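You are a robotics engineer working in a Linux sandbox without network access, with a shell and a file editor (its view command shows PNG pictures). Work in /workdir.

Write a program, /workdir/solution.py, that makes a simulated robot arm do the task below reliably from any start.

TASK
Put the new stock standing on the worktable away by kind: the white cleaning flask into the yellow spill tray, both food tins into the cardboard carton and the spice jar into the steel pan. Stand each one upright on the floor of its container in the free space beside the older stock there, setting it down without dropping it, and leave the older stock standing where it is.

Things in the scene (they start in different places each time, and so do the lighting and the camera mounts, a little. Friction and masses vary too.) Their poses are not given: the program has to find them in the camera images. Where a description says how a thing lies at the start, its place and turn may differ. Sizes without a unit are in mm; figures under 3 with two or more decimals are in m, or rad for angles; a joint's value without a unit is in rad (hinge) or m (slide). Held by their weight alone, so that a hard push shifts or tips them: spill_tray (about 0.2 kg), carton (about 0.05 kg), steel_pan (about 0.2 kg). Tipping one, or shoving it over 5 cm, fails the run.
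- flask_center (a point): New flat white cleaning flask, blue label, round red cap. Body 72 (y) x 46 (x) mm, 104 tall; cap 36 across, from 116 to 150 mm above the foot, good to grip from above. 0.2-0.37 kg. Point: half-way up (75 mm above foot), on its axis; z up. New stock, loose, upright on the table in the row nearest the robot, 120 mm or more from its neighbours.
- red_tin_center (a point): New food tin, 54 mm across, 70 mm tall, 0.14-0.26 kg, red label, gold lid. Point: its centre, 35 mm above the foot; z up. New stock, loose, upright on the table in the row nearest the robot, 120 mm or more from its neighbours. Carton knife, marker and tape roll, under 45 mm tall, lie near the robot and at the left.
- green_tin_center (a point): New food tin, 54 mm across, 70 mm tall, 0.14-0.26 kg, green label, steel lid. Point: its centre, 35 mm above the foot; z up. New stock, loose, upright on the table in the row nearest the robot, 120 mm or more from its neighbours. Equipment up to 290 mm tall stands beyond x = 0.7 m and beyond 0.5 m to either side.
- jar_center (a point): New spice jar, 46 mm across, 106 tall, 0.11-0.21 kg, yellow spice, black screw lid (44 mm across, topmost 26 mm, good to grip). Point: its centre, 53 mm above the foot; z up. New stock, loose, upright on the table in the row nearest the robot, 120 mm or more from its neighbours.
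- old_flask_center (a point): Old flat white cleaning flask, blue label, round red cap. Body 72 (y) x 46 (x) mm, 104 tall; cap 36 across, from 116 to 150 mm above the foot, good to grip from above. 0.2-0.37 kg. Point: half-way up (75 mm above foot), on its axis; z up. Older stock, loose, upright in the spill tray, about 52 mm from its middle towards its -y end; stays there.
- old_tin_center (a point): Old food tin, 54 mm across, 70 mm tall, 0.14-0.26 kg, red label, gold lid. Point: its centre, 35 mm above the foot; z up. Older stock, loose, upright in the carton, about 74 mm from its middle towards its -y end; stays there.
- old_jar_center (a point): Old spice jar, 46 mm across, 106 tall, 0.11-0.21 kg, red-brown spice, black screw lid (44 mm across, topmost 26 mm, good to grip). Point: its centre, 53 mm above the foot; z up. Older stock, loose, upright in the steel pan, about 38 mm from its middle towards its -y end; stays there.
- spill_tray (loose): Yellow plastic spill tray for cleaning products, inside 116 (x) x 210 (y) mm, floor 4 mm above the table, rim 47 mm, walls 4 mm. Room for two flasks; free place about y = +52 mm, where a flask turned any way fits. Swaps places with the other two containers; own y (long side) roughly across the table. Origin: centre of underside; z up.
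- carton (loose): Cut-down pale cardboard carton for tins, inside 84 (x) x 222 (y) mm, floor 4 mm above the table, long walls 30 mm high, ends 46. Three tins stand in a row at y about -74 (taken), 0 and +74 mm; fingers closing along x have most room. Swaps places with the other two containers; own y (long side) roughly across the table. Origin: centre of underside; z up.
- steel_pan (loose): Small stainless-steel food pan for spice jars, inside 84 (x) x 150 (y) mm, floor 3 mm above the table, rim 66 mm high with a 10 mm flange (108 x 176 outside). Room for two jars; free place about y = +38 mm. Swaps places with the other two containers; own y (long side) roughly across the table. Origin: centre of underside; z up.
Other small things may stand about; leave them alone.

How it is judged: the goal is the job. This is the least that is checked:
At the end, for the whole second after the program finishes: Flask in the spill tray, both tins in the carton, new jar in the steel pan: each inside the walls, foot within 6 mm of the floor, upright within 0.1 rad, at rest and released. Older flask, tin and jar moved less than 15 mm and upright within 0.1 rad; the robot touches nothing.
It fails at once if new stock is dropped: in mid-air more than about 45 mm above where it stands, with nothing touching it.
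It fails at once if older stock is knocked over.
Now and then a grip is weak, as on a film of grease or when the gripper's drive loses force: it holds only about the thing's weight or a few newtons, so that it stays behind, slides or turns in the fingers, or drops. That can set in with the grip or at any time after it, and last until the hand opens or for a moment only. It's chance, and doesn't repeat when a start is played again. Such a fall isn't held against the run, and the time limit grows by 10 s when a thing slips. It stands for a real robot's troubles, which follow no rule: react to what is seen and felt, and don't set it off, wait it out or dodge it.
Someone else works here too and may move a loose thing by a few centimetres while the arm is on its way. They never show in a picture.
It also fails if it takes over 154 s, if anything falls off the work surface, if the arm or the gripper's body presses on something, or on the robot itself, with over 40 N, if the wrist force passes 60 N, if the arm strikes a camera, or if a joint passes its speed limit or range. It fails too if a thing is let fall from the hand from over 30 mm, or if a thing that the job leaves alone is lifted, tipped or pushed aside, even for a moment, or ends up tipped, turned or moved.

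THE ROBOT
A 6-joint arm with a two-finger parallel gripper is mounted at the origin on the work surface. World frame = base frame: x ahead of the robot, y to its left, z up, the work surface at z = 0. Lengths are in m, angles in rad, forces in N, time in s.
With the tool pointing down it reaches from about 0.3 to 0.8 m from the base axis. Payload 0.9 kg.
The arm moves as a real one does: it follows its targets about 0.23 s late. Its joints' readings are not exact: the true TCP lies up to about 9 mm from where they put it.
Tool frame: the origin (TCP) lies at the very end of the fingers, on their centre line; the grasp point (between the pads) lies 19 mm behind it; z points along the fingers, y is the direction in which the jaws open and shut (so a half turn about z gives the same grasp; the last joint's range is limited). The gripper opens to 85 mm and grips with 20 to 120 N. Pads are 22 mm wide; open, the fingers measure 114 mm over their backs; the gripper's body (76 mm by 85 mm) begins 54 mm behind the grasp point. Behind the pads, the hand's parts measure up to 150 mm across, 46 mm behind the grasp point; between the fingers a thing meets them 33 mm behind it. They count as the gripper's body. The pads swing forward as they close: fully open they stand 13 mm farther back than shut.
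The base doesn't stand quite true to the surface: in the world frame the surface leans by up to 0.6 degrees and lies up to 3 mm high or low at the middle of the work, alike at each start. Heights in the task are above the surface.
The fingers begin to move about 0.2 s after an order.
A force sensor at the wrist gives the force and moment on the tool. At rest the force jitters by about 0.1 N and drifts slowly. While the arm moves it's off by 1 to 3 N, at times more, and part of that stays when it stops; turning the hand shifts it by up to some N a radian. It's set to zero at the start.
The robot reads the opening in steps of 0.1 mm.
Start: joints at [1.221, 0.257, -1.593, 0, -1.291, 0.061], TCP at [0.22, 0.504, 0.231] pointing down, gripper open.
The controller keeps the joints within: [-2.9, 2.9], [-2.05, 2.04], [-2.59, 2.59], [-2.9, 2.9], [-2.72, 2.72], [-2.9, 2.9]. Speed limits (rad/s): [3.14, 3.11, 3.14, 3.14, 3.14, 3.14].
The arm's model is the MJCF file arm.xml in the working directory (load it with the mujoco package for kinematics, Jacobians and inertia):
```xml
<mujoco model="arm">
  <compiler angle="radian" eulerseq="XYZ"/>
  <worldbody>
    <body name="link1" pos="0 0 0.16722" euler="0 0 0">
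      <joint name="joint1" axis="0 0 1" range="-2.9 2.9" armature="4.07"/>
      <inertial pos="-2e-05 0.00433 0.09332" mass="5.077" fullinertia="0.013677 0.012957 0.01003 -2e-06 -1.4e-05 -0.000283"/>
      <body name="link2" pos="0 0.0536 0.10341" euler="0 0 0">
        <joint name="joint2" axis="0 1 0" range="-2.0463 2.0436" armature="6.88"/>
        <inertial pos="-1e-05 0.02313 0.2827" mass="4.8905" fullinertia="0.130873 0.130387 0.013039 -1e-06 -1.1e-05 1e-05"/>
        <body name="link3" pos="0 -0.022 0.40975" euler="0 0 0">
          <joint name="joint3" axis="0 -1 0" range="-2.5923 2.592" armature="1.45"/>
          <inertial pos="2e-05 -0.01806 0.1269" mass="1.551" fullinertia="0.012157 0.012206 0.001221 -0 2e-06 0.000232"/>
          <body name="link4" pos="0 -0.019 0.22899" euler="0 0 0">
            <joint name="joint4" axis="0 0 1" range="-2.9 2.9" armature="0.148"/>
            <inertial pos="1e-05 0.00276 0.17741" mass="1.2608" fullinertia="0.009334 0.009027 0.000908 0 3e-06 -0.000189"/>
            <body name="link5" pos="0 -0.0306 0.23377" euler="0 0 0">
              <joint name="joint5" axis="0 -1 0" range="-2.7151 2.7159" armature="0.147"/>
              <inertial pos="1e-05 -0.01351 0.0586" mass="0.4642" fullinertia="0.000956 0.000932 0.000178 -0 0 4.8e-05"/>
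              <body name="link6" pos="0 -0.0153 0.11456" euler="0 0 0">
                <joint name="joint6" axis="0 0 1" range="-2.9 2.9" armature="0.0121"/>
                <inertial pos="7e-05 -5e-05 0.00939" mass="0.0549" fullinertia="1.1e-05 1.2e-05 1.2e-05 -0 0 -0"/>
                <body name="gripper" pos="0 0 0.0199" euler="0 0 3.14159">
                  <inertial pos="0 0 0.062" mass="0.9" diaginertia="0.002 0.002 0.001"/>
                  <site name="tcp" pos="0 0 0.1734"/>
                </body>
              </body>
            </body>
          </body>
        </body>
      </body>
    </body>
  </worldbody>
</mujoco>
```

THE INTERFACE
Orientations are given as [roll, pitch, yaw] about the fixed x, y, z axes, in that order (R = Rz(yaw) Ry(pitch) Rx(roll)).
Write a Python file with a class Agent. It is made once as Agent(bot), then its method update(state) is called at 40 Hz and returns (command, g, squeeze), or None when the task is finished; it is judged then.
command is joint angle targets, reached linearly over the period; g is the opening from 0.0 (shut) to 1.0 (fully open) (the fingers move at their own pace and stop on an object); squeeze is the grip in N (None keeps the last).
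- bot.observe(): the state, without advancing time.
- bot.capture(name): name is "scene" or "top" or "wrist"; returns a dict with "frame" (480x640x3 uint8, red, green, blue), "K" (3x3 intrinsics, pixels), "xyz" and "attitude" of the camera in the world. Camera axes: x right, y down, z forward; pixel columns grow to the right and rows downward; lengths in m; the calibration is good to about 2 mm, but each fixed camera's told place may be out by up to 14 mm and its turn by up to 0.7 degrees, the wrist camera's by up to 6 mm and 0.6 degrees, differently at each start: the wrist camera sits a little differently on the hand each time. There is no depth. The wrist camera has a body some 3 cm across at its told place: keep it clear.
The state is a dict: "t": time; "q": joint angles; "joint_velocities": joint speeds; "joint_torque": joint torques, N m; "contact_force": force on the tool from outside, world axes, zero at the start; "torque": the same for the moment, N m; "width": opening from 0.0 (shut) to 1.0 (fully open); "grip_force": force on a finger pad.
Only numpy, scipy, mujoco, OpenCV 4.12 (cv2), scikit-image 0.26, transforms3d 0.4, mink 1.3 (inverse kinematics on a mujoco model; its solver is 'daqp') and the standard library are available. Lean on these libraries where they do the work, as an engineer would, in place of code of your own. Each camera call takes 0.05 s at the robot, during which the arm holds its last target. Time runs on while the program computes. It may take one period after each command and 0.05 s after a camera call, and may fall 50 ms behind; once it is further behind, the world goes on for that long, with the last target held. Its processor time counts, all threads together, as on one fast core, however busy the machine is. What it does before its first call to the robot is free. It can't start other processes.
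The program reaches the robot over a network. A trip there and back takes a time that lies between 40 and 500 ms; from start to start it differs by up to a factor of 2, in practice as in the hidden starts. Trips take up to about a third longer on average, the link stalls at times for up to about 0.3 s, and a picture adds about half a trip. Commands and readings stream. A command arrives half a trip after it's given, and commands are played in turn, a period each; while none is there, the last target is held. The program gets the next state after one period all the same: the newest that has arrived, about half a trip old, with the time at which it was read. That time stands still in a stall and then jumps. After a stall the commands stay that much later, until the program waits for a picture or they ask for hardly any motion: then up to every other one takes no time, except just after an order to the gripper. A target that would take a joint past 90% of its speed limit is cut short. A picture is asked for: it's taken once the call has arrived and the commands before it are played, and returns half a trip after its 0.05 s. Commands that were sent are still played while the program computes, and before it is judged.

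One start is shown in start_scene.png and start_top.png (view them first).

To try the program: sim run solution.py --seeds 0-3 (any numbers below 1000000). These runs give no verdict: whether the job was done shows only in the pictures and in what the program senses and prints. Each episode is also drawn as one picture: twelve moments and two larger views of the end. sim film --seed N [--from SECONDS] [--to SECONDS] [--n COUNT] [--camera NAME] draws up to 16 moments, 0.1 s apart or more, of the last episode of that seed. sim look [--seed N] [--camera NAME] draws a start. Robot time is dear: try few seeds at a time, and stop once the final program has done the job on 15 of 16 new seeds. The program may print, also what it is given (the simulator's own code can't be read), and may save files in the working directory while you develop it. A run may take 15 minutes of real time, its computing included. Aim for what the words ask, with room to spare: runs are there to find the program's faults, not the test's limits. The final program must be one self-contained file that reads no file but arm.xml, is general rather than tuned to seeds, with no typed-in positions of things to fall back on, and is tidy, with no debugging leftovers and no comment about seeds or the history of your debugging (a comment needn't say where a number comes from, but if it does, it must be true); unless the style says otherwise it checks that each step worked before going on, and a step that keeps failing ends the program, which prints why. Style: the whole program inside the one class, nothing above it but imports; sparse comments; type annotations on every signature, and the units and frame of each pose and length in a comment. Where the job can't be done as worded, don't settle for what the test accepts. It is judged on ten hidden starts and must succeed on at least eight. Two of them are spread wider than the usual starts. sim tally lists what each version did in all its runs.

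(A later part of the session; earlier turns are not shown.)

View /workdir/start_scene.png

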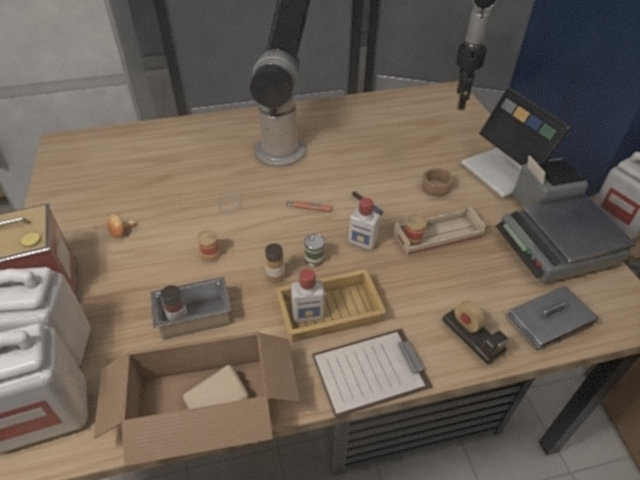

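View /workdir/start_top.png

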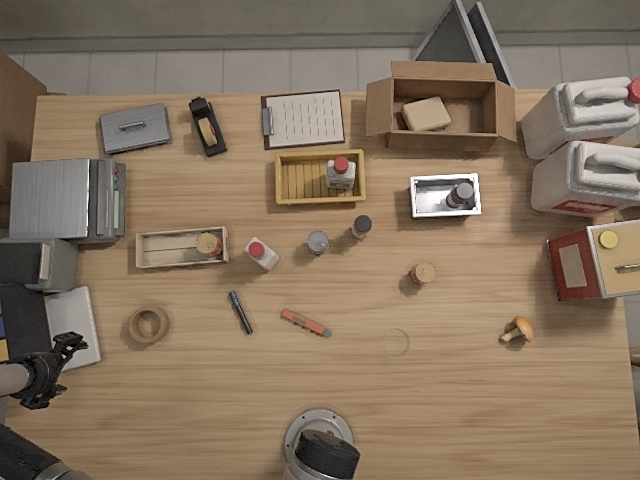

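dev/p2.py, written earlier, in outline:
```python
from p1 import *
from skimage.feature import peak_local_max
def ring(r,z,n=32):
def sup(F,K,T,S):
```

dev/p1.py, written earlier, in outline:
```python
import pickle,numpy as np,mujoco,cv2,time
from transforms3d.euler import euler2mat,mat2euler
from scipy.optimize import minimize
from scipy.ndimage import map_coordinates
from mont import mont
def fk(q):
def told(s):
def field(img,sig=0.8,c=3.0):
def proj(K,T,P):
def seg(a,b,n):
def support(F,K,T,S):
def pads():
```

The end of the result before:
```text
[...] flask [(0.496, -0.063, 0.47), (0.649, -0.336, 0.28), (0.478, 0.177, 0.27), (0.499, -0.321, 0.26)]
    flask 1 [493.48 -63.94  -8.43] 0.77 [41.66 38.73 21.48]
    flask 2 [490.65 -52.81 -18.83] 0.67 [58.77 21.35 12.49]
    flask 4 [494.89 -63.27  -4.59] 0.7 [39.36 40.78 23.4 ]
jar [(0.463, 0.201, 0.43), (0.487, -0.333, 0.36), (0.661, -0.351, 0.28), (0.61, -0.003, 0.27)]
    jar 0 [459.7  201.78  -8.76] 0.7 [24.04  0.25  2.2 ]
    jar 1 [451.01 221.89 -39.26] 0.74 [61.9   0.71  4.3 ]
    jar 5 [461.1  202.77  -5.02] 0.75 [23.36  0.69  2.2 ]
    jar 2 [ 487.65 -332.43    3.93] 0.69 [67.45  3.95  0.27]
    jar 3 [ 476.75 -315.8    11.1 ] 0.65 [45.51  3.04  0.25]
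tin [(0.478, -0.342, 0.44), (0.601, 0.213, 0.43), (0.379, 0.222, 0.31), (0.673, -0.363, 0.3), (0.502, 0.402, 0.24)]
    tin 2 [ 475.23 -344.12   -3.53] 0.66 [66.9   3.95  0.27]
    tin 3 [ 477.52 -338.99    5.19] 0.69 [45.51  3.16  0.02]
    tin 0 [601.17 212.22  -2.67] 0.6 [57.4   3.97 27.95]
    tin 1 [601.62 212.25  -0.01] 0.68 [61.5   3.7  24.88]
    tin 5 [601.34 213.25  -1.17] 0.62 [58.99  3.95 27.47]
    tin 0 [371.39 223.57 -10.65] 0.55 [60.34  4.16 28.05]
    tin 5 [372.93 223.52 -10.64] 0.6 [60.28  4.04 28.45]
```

```bash
cd /workdir/dev; cat > ba.py <<'E'
from p2 import *
from scipy.optimize import least_squares
from scipy.spatial.transform import Rotation as Ro
import itertools
def matches(V):
    sift=cv2.SIFT_create(contrastThreshold=0.01); kp=[]
    for v in V:
        mask=np.zeros((480,640),np.uint8); mask[:280]=1; mask[:385,260:420]=1
        k,de=sift.detectAndCompute(cv2.cvtColor(v['img'],cv2.COLOR_RGB2GRAY),mask); kp.append((np.array([x.pt for x in k]),de))
    out=[]
    for i,j in itertools.combinations(range(len(V)),2):
        for a,b in cv2.BFMatcher().knnMatch(kp[i][1],kp[j][1],k=2):
            if a.distance<.75*b.distance: out.append((i,j,*kp[i][0][a.queryIdx],*kp[j][0][a.trainIdx]))
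    return np.array(out)
def rays(K,Ts,idx,uv,k1,f,k2=0):
    n=(uv-K[:2,2])/(K[0,0]*(1+f)); r2=(n*n).sum(1,keepdims=True); n=n*(1+k1*r2+k2*r2*r2)
    dd=np.einsum('nij,nj->ni',Ts[idx,:3,:3],np.c_[n,np.ones(len(n))]); return Ts[idx,:3,3],dd/np.linalg.norm(dd,axis=1,keepdims=True)
def tri(K,Ts,Mm,k1,f):
    o1,d1=rays(K,Ts,Mm[:,0].astype(int),Mm[:,2:4],k1,f); o2,d2=rays(K,Ts,Mm[:,1].astype(int),Mm[:,4:6],k1,f)
    n=np.cross(d1,d2); nn=(n*n).sum(1); e=((o2-o1)*n).sum(1)/np.sqrt(nn); t=(np.cross(o2-o1,d2)*n).sum(1)/nn
    return e,o1+d1*t[:,None]
for k in range(6):
    V=load(k); Mm=matches(V); K=V[0]['K']; Ts=np.array([v['T'] for v in V])
    e,P=tri(K,Ts,Mm,0,0); ok=(abs(e)<.012)&(P[:,2]>-.04)&(P[:,2]<.16); Mm=Mm[ok]; flat=abs(P[ok,2])<.02
    def poses(x):
        D=np.eye(4); D[:3,:3]=Ro.from_rotvec(x[:3]*.005).as_matrix(); c=np.array([0,0,-.02]); D[:3,3]=c-D[:3,:3]@c+x[3:6]*.001
        return np.array([v['tool']@np.linalg.inv(fk(v['q']))@fk(v['q']+x[6:12]*.004)@D@v['M'] for v in V])
    def res(x):
        e,P=tri(K,poses(x),Mm,x[12]*.05,x[13]*.005)
        h=(P[:,2]-x[14]*.003-x[15]*.005*(P[:,0]-.5)-x[16]*.005*P[:,1])[flat]
        return np.r_[e/.0005,h/.002,x*.5]
    x=np.zeros(17)
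    for fs in (5,1): x=least_squares(res,x,loss='cauchy',f_scale=fs).x
    e,P=tri(K,poses(x),Mm,x[12]*.05,x[13]*.005)
    print(k,len(Mm),flat.sum(),'med e mm',np.median(abs(e))*1000,'h',np.median(abs(res(x)[len(e):-17]))*2,'\n  rot deg',np.degrees(x[:3]*.005),'t',x[3:6],'dq deg',np.degrees(x[6:12]*.004),'k1',round(x[12]*.05,4),'f',round(x[13]*.005,4),'plane',x[14]*3,np.degrees(x[15:]*.005))
E
python ba.py
```

```text
0 425 345 med e mm 0.7366784461672705 h 3.6312272300757984 
  rot deg [-0.49  0.07  0.04] t [-0.93 -0.39  0.18] dq deg [ 0.06  0.22 -0.17  0.25 -0.21  0.02] k1 0.002 f -0.007 plane 2.8560357469485647 [-0.22 -0.37]
1 275 216 med e mm 0.3972663603788954 h 4.3225560809944925 
  rot deg [-0.13  0.12  0.01] t [ 0.26 -0.67 -0.15] dq deg [ 0.03  0.19 -0.15  0.34 -0.35  0.01] k1 0.0015 f 0.0056 plane -1.1838802052849904 [-0.47 -0.06]
2 283 213 med e mm 0.7077890603101483 h 4.010087132716718 
  rot deg [ 0.23 -0.01 -0.28] t [-0.58 -0.2  -0.32] dq deg [-0.02  0.3  -0.46  0.33  0.24 -0.16] k1 -0.0004 f 0.0003 plane -2.882741023973501 [-0.43 -0.23]
3 381 331 med e mm 0.547242137017171 h 3.7826566647238673 
  rot deg [-0.34  0.11 -0.11] t [-1.02 -0.69 -0.29] dq deg [ 0.07  0.45 -0.29  0.32  0.08 -0.07] k1 -0.0017 f -0.0038 plane -1.5129769241125528 [-0.74 -0.21]
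4 549 460 med e mm 0.5815534579733873 h 3.785590849754122 
  rot deg [-0.17  0.08  0.06] t [-0.82 -0.18 -0.41] dq deg [-0.03  0.91 -0.2   0.35  0.12  0.04] k1 -0.0013 f -0.0049 plane -4.163881776566796 [-1.39  0.07]
5 256 213 med e mm 0.7040185580513859 h 3.8812870360126954 
  rot deg [-0.01  0.06 -0.34] t [-0.26  0.01 -0.32] dq deg [ 0.04  0.63 -0.05  0.4  -0.06 -0.19] k1 -0.0019 f -0.0006 plane -3.5214376605511832 [-0.34 -0.04]
```

```bash
cd /workdir/dev; cat > rect.py <<'E'
from p2 import *
def rect(v,z=0,res=.001):
    xs=np.arange(.75,.2,-res); ys=np.arange(.6,-.6,-res); G=np.stack(np.meshgrid(xs,ys,[z],indexing='ij'),-1)[:,:,0]
    uv=proj(v['K'],v['T'],G).astype(np.float32); return cv2.remap(v['img'],uv,None,cv2.INTER_CUBIC)
if __name__=='__main__':
    V=load(4); g=[cv2.cvtColor(rect(v),cv2.COLOR_RGB2GRAY).astype(np.float32) for v in V]
    g=[np.clip(128+5*(a-cv2.GaussianBlur(a,(0,0),5)),0,255).astype(np.uint8) for a in g]
    mont([np.dstack([g[0],g[1],g[1]]),np.dstack([g[4],g[1],g[1]])],1,'z.png',1.5)
E
python rect.py
```

View /workdir/dev/z.png

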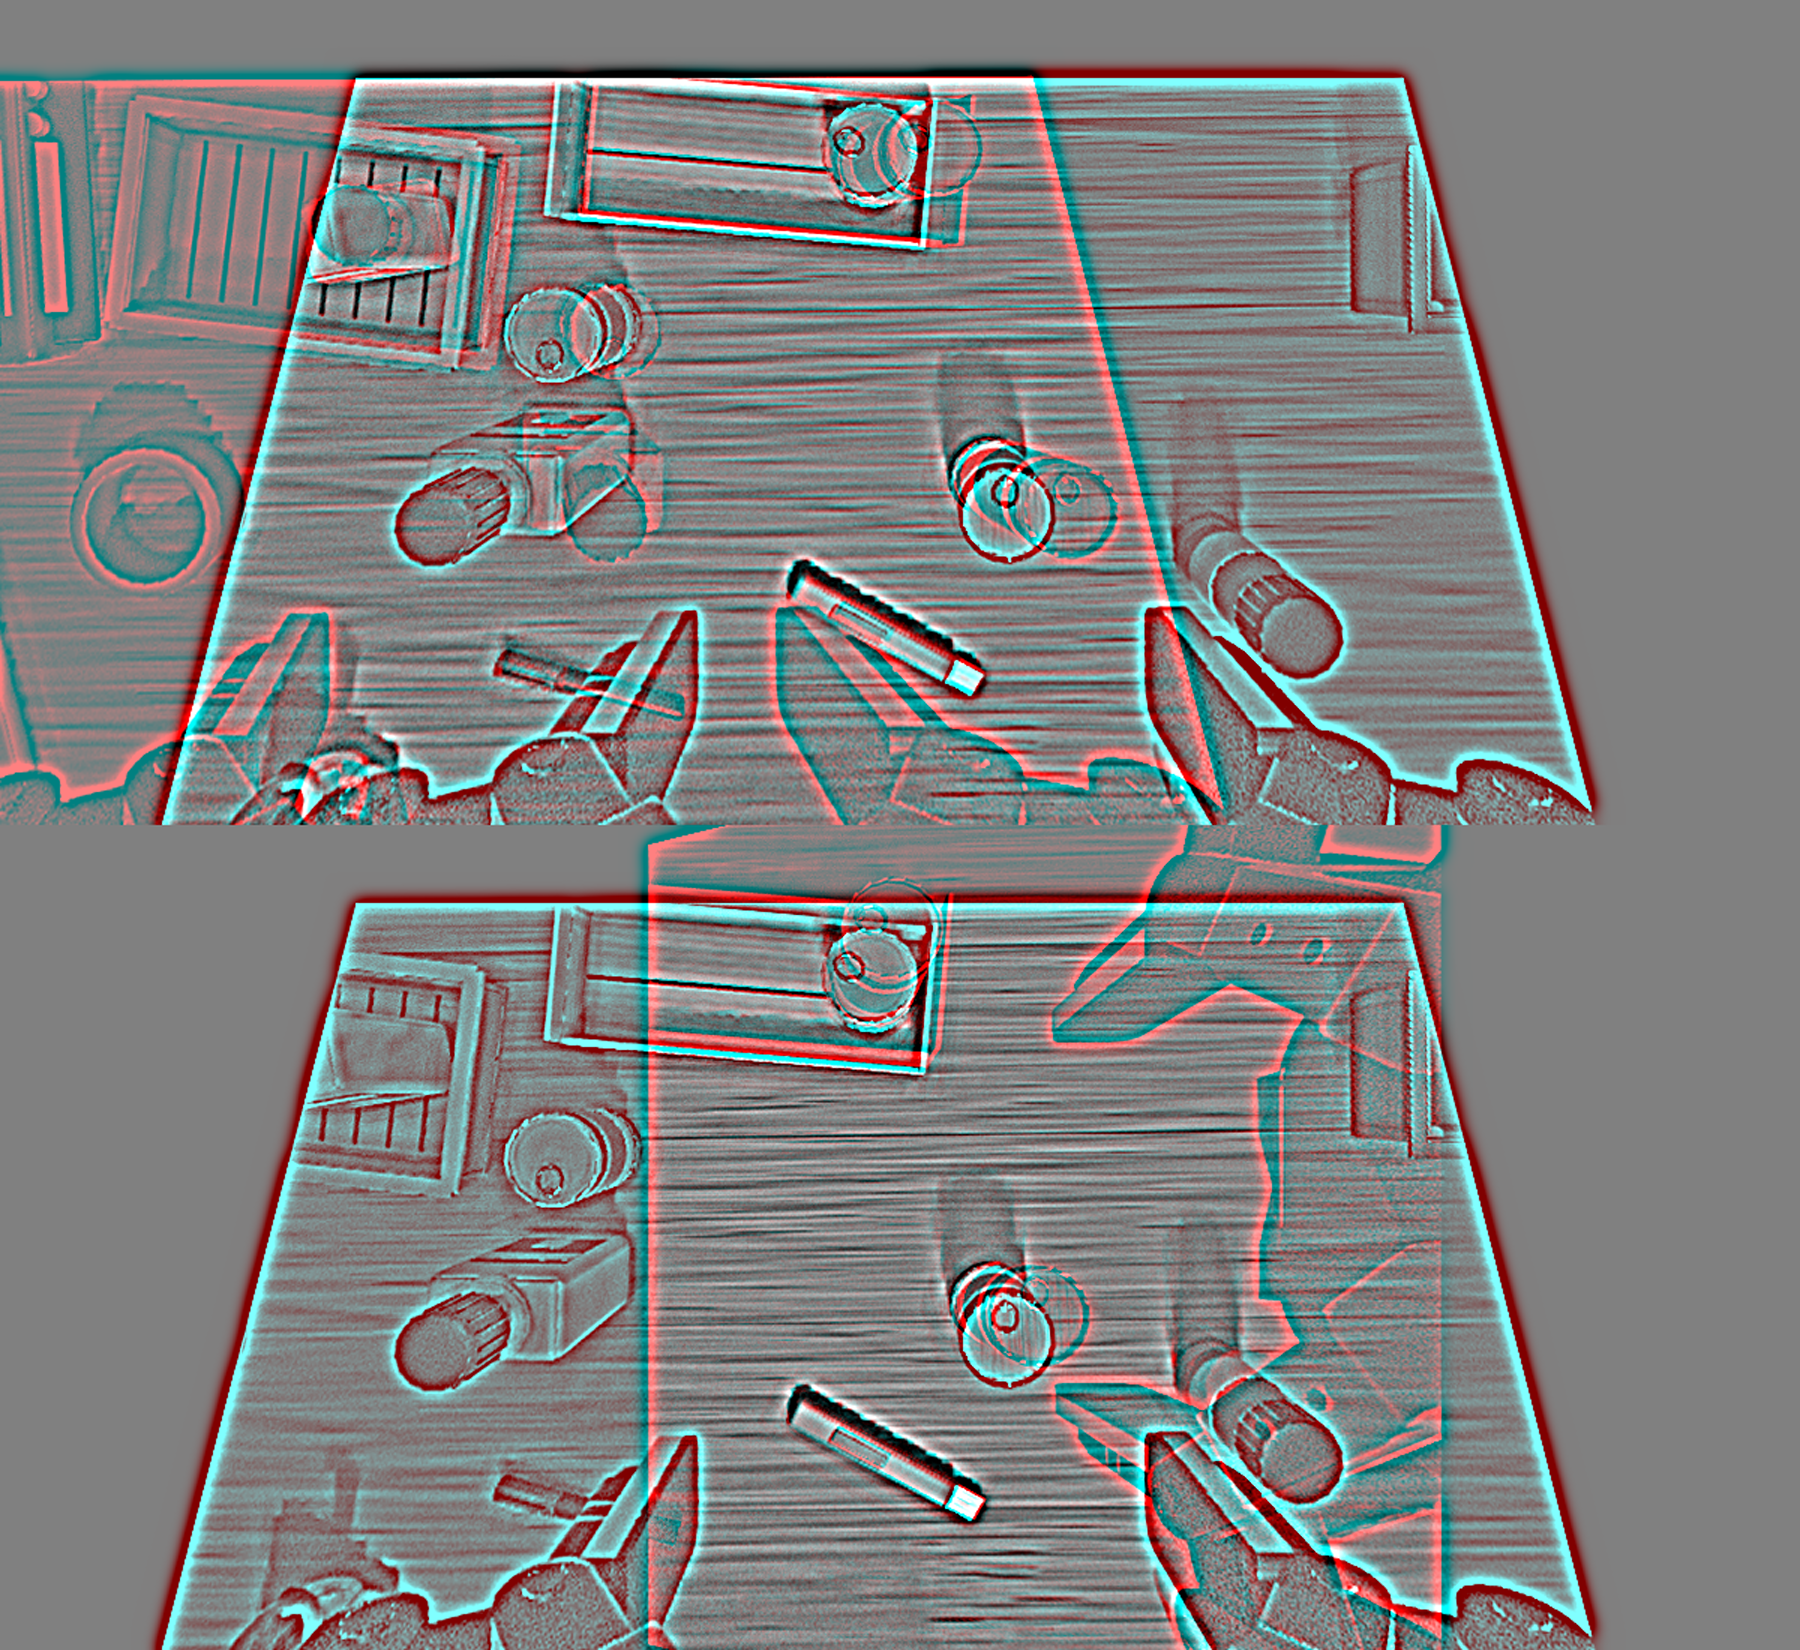

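```bash
cd /workdir/dev; cat > ba2.py <<'E'
from p2 import *
from scipy.optimize import least_squares
from scipy.spatial.transform import Rotation as Ro
from skimage.feature import peak_local_max
import collections
O=[];VV=[]
for k in range(6):
    V=load(k); VV.append(V)
    xs=np.arange(.28,.72,.003); ys=np.arange(-.45,.45,.003); G=np.stack(np.meshgrid(xs,ys,[0],indexing='ij'),-1).reshape(-1,3)
    for name,r,z,cnt,f in [('flask',.0175,.15,2,lambda l:l[...,1]>18),('jar',.0215,.106,2,lambda l:(l[...,0]<40)&(np.hypot(l[...,1],l[...,2])<8)),('red',.0265,.07,2,lambda l:(l[...,2]>23)&(l[...,1]<5.2)&(l[...,1]>2)),('green',.027,.07,1,lambda l:(l[...,0]>35)&(np.hypot(l[...,1],l[...,2])<6))]:
        S=ring(r,z,24); num=0;den=0;col=0;cd=0
        for v in V[:3]:
            a=[sup(v['B'],v['K'],v['T'],S[None]+g[:,None,None]) for g in np.array_split(G,3)]
            num=num+np.concatenate([x[0].sum(1) for x in a]); den=den+np.concatenate([x[1].sum(1) for x in a])
            C=cv2.blur(f(cv2.blur(v['lab'],(5,5))).astype(np.float32),(15,15)); C[385:]=0
            col=col+cv2.remap(C,proj(v['K'],v['T'],G+[0,0,z]).astype(np.float32).reshape(len(xs),len(ys),2),None,1)
        sc=(num/(den+12)).reshape(len(xs),len(ys))*np.minimum(col/(den.reshape(col.shape)/24+.1),1)
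        for i,j in peak_local_max(sc,min_distance=10,num_peaks=cnt,threshold_abs=.22,exclude_border=False):
            p=np.array([xs[i],ys[j],0]); S=ring(r,z,64); ob=[]
            for vi,v in enumerate(V):
                if sup(v['F'],v['K'],v['T'],(S+p)[None])[1].mean()<.9: continue
                g=np.mgrid[-8:8.1:1,-8:8.1:1,0:1].reshape(3,-1).T/1000+p
                x=g[sup(v['B'],v['K'],v['T'],S[None]+g[:,None,None])[0].mean(1).argmax()]
                ray=x+[0,0,z]-v['T'][:3,3]; ray/=ray[2]; A=np.c_[[1,0,0],[0,1,0],ray*6]/1000
                R=minimize(lambda u:-sup(v['F'],v['K'],v['T'],(S+x+A@u)[None])[0].mean(),np.zeros(3),method='Nelder-Mead',options=dict(initial_simplex=np.r_[np.zeros((1,3)),np.eye(3)],xatol=.05))
                P=x+A@R.x+[0,0,z]
                if -R.fun>.5: ob.append((vi,proj(v['K'],v['T'],P),r/np.linalg.norm(P-v['T'][:3,3])))
            if len(ob)>1 and not(k==3 and name=='flask'): O.append((k,name,z+(0.0035 if p[0]>.52 and name!='green' else 0),p,ob))
pickle.dump((O,[[{a:v[a] for a in ('K','T','tool','M','q')} for v in V] for V in VV]),open('lids.pkl','wb'))
E
python ba2.py; cat > ba3.py <<'E'
from p1 import *
from scipy.optimize import least_squares
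from scipy.spatial.transform import Rotation as Ro
O,VV=pickle.load(open('lids.pkl','rb'))
def tri(x,rot):
    out=[]
    for k,name,z,p,ob in O:
        A=[];b=[];oo=[]
        D=np.eye(4); D[:3,:3]=Ro.from_rotvec(x[4+3*k:7+3*k]*.005*rot).as_matrix(); c=np.array([0,0,-.013]); D[:3,3]=c-D[:3,:3]@c+np.r_[x[2:4],0]*.001
        for vi,uv,a in ob:
            v=VV[k][vi]; T=v['tool']@D@v['M']; K=v['K']
            n=(uv-K[:2,2])/(K[0,0]*(1+x[1]*.01)); n=n*(1+x[0]*.05*(n@n)); dd=T[:3,:3]@np.r_[n,1]; dd/=np.linalg.norm(dd)
            Q=np.eye(3)-np.outer(dd,dd); A.append(Q); b.append(Q@T[:3,3]); oo.append((T[:3,3],a))
        A=np.vstack(A);b=np.hstack(b); P=np.linalg.lstsq(A,b)[0]; out.append((P,A@P-b,[np.linalg.norm(P-o)*a for o,a in oo]))
    return out
for rot in (0,1):
  def res(x):
    t=tri(x,rot); h=np.array([a[0][2]-o[2] for a,o in zip(t,O)]); ks=np.array([o[0] for o in O])
    h=h-np.array([h[ks==k].mean() for k in ks])
    return np.r_[np.hstack([a[1] for a in t])/.0005,h/.002,x*.5]
  x=least_squares(res,np.zeros(22),loss='soft_l1').x; print('k1',x[0]*.05,'f',x[1]*.01,'t',x[2:4],np.degrees(x[4:]*.005))
  for (P,e,r),o in zip(tri(x,rot),O): print(o[0],o[1],(P-[0,0,o[2]])*1000,round(np.abs(e).max()*1000,1),np.array(r)*1000)
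E
python ba3.py
```

```text
k1 0.008469601691128727 f 0.0007877957679832061 t [ 0.11 -0.13] [0. 0. 0. 0. 0. 0. 0. 0. 0. 0. 0. 0. 0. 0. 0. 0. 0. 0.]
0 flask [441.47  28.86   0.33] 1.4 [17.42 17.22 16.02 17.52]
0 jar [561.81  87.82  -7.18] 0.7 [21.65 22.02 21.89]
0 red [ 404.22 -208.31    3.96] 0.5 [26.35 25.87]
0 green [497.14 214.66   2.32] 0.8 [26.82 25.77 27.07]
1 flask [574.94 125.34  -4.33] 0.4 [17.76 17.39]
1 jar [467.3   15.22  -0.71] 1.5 [21.48 21.92 21.1  21.76]
1 green [532.03 316.86   0.94] 0.5 [26.03 27.27]
2 flask [532.09 302.89  -0.88] 0.9 [17.73 17.69]
2 flask [442.06 -39.56  -2.71] 0.1 [17.78 17.91]
2 jar [ 353.17 -255.88   -3.78] 0.3 [21.83 22.09]
2 red [385.71 292.34  -2.27] 0.7 [26.55 26.25]
2 red [ 573.23 -183.83    0.31] 1.0 [27.28 26.49 26.31]
2 green [499.56  42.4   -3.43] 0.9 [26.1  27.7  25.59 27.47]
3 jar [ 368.85 -247.15    1.55] 0.4 [21.71 21.66]
3 red [473.53 -44.16  -1.56] 1.1 [26.68 26.99 26.9  26.81]
3 green [498.21  51.71  -2.93] 0.8 [27.76 27.87 27.86 27.38]
4 flask [456.9  215.75  -1.03] 0.6 [17.6  17.48 17.64]
4 jar [ 380.7  -202.92    1.43] 0.2 [20.86 21.65]
4 red [638.18  19.67  -2.19] 2.2 [26.55 27.16 26.83 26.94]
4 green [432.6  -59.05  -0.81] 2.2 [27.96 26.4  27.78 27.73]
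5 flask [494.85 -62.    -0.41] 0.4 [17.62 17.12 17.81]
5 red [601.56 213.12  -3.37] 0.6 [26.85 27.05 27.  ]
5 red [375.02 224.6   -2.88] 0.2 [26.51 26.44]
5 green [ 476.9  -342.45    1.14] 0.6 [26.68 27.49]
k1 0.00800841254168017 f -0.001668654117102728 t [-0.67 -0.26] [-0.45  0.22  0.19 -0.1   0.25  0.25  0.14  0.04 -0.03 -0.27  0.21  0.07 -0.03  0.17  0.44  0.05  0.   -0.12]
0 flask [441.66  27.54   0.26] 0.2 [17.46 17.2  15.96 17.54]
0 jar [562.19  86.34  -4.42] 0.3 [21.58 21.84 21.73]
0 red [ 403.98 -209.13    0.82] 0.1 [26.51 26.15]
0 green [497.9  213.2    0.99] 0.4 [26.92 25.77 27.23]
1 flask [575.17 124.72  -3.33] 0.1 [17.74 17.35]
1 jar [467.71  15.09  -0.18] 0.7 [21.46 21.88 21.07 21.72]
1 green [532.89 316.69   1.02] 0.3 [26.03 27.32]
2 flask [531.63 302.87  -0.05] 0.3 [17.68 17.62]
2 flask [442.23 -38.86  -0.31] 0.1 [17.64 17.7 ]
2 jar [ 354.43 -255.24    0.  ] 0.1 [21.61 21.78]
2 red [385.29 292.45  -1.3 ] 0.1 [26.49 26.19]
2 red [ 572.89 -183.47    0.33] 0.5 [27.27 26.5  26.3 ]
2 green [499.2   42.99  -2.21] 0.7 [26.02 27.62 25.56 27.34]
3 jar [ 368.29 -247.84   -0.03] 0.1 [21.77 21.77]
3 red [473.93 -45.25  -0.92] 0.6 [26.7  26.95 26.81 26.77]
3 green [498.75  50.63  -2.63] 0.4 [27.79 27.83 27.79 27.39]
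4 flask [457.43 215.98  -0.13] 0.5 [17.53 17.45 17.56]
4 jar [ 381.48 -202.19    2.87] 0.0 [20.77 21.53]
4 red [638.47  18.42  -1.23] 0.3 [26.55 27.12 26.78 26.88]
4 green [432.32 -58.42  -0.08] 1.2 [27.89 26.35 27.76 27.63]
5 flask [494.44 -61.84   0.97] 0.4 [17.54 17.06 17.68]
5 red [600.8  213.41  -1.76] 0.4 [26.74 26.97 26.84]
5 red [375.95 224.67   1.12] 0.1 [26.25 26.08]
5 green [ 476.91 -341.81    3.66] 0.5 [26.51 27.25]
```

```bash
cd /workdir/dev; cat > r2.py <<'E'
from p2 import *
def rect(v,c,z,yaw,res=.0004):
    xs=np.arange(.09,-.09,-res); ys=np.arange(.15,-.15,-res); G=np.stack(np.meshgrid(xs,ys,[z],indexing='ij'),-1)[:,:,0]
    G=G@euler2mat(0,0,yaw).T+[*c,0]
    uv=proj(v['K'],v['T'],G).astype(np.float32); im=cv2.remap(v['img'],uv,None,cv2.INTER_CUBIC)
    for i in range(0,750,25): cv2.line(im,(i,220),(i,225+5*(i%125==0)),(0,255,0),1)
    for i in range(0,450,25): cv2.line(im,(370,i),(375+5*(i%125==100),i),(0,255,0),1)
    return im
V4=load(4);V5=load(5);V0=load(0);V2=load(2)
mont([rect(V4[0],(.598,.38),.047,-.1),rect(V2[0],(.535,.355),.047,-.1),rect(V5[0],(.61,.286),.030,-.13),rect(V5[0],(.61,.286),.046,-.13),rect(V0[0],(.575,.36),.066,-.1),rect(V5[4],(.612,.035),.066,-.05)],2,'z.png',1.3)
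E
python r2.py
```

View /workdir/dev/z.png

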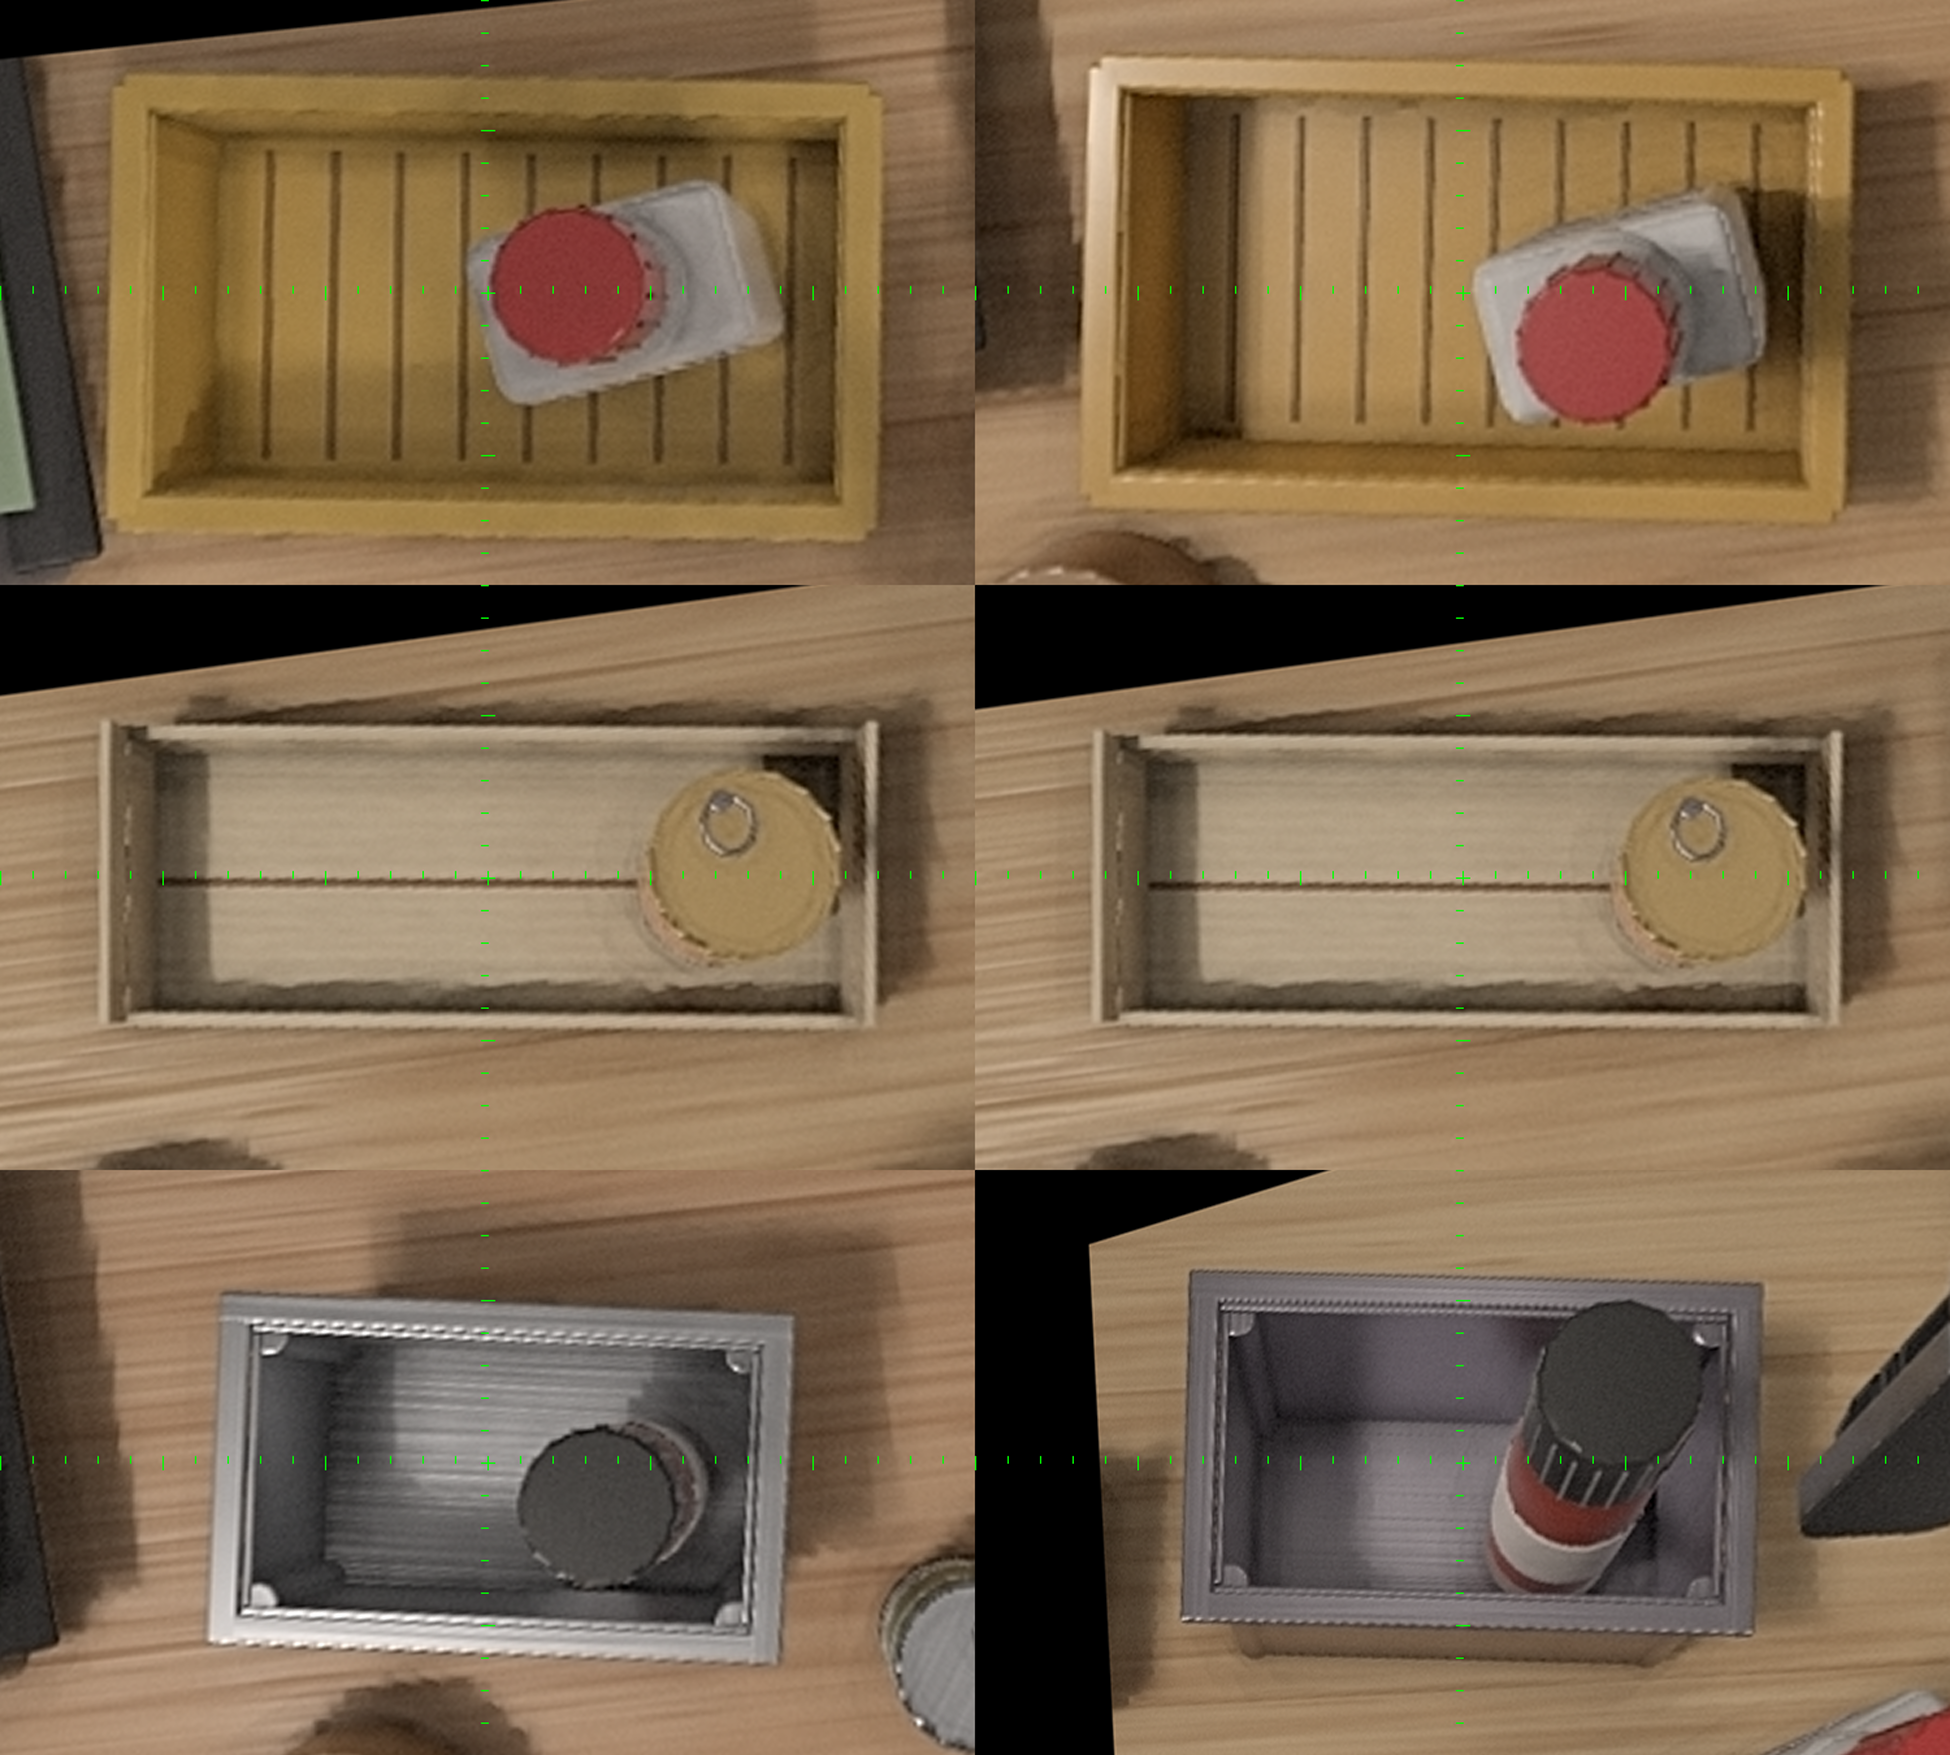

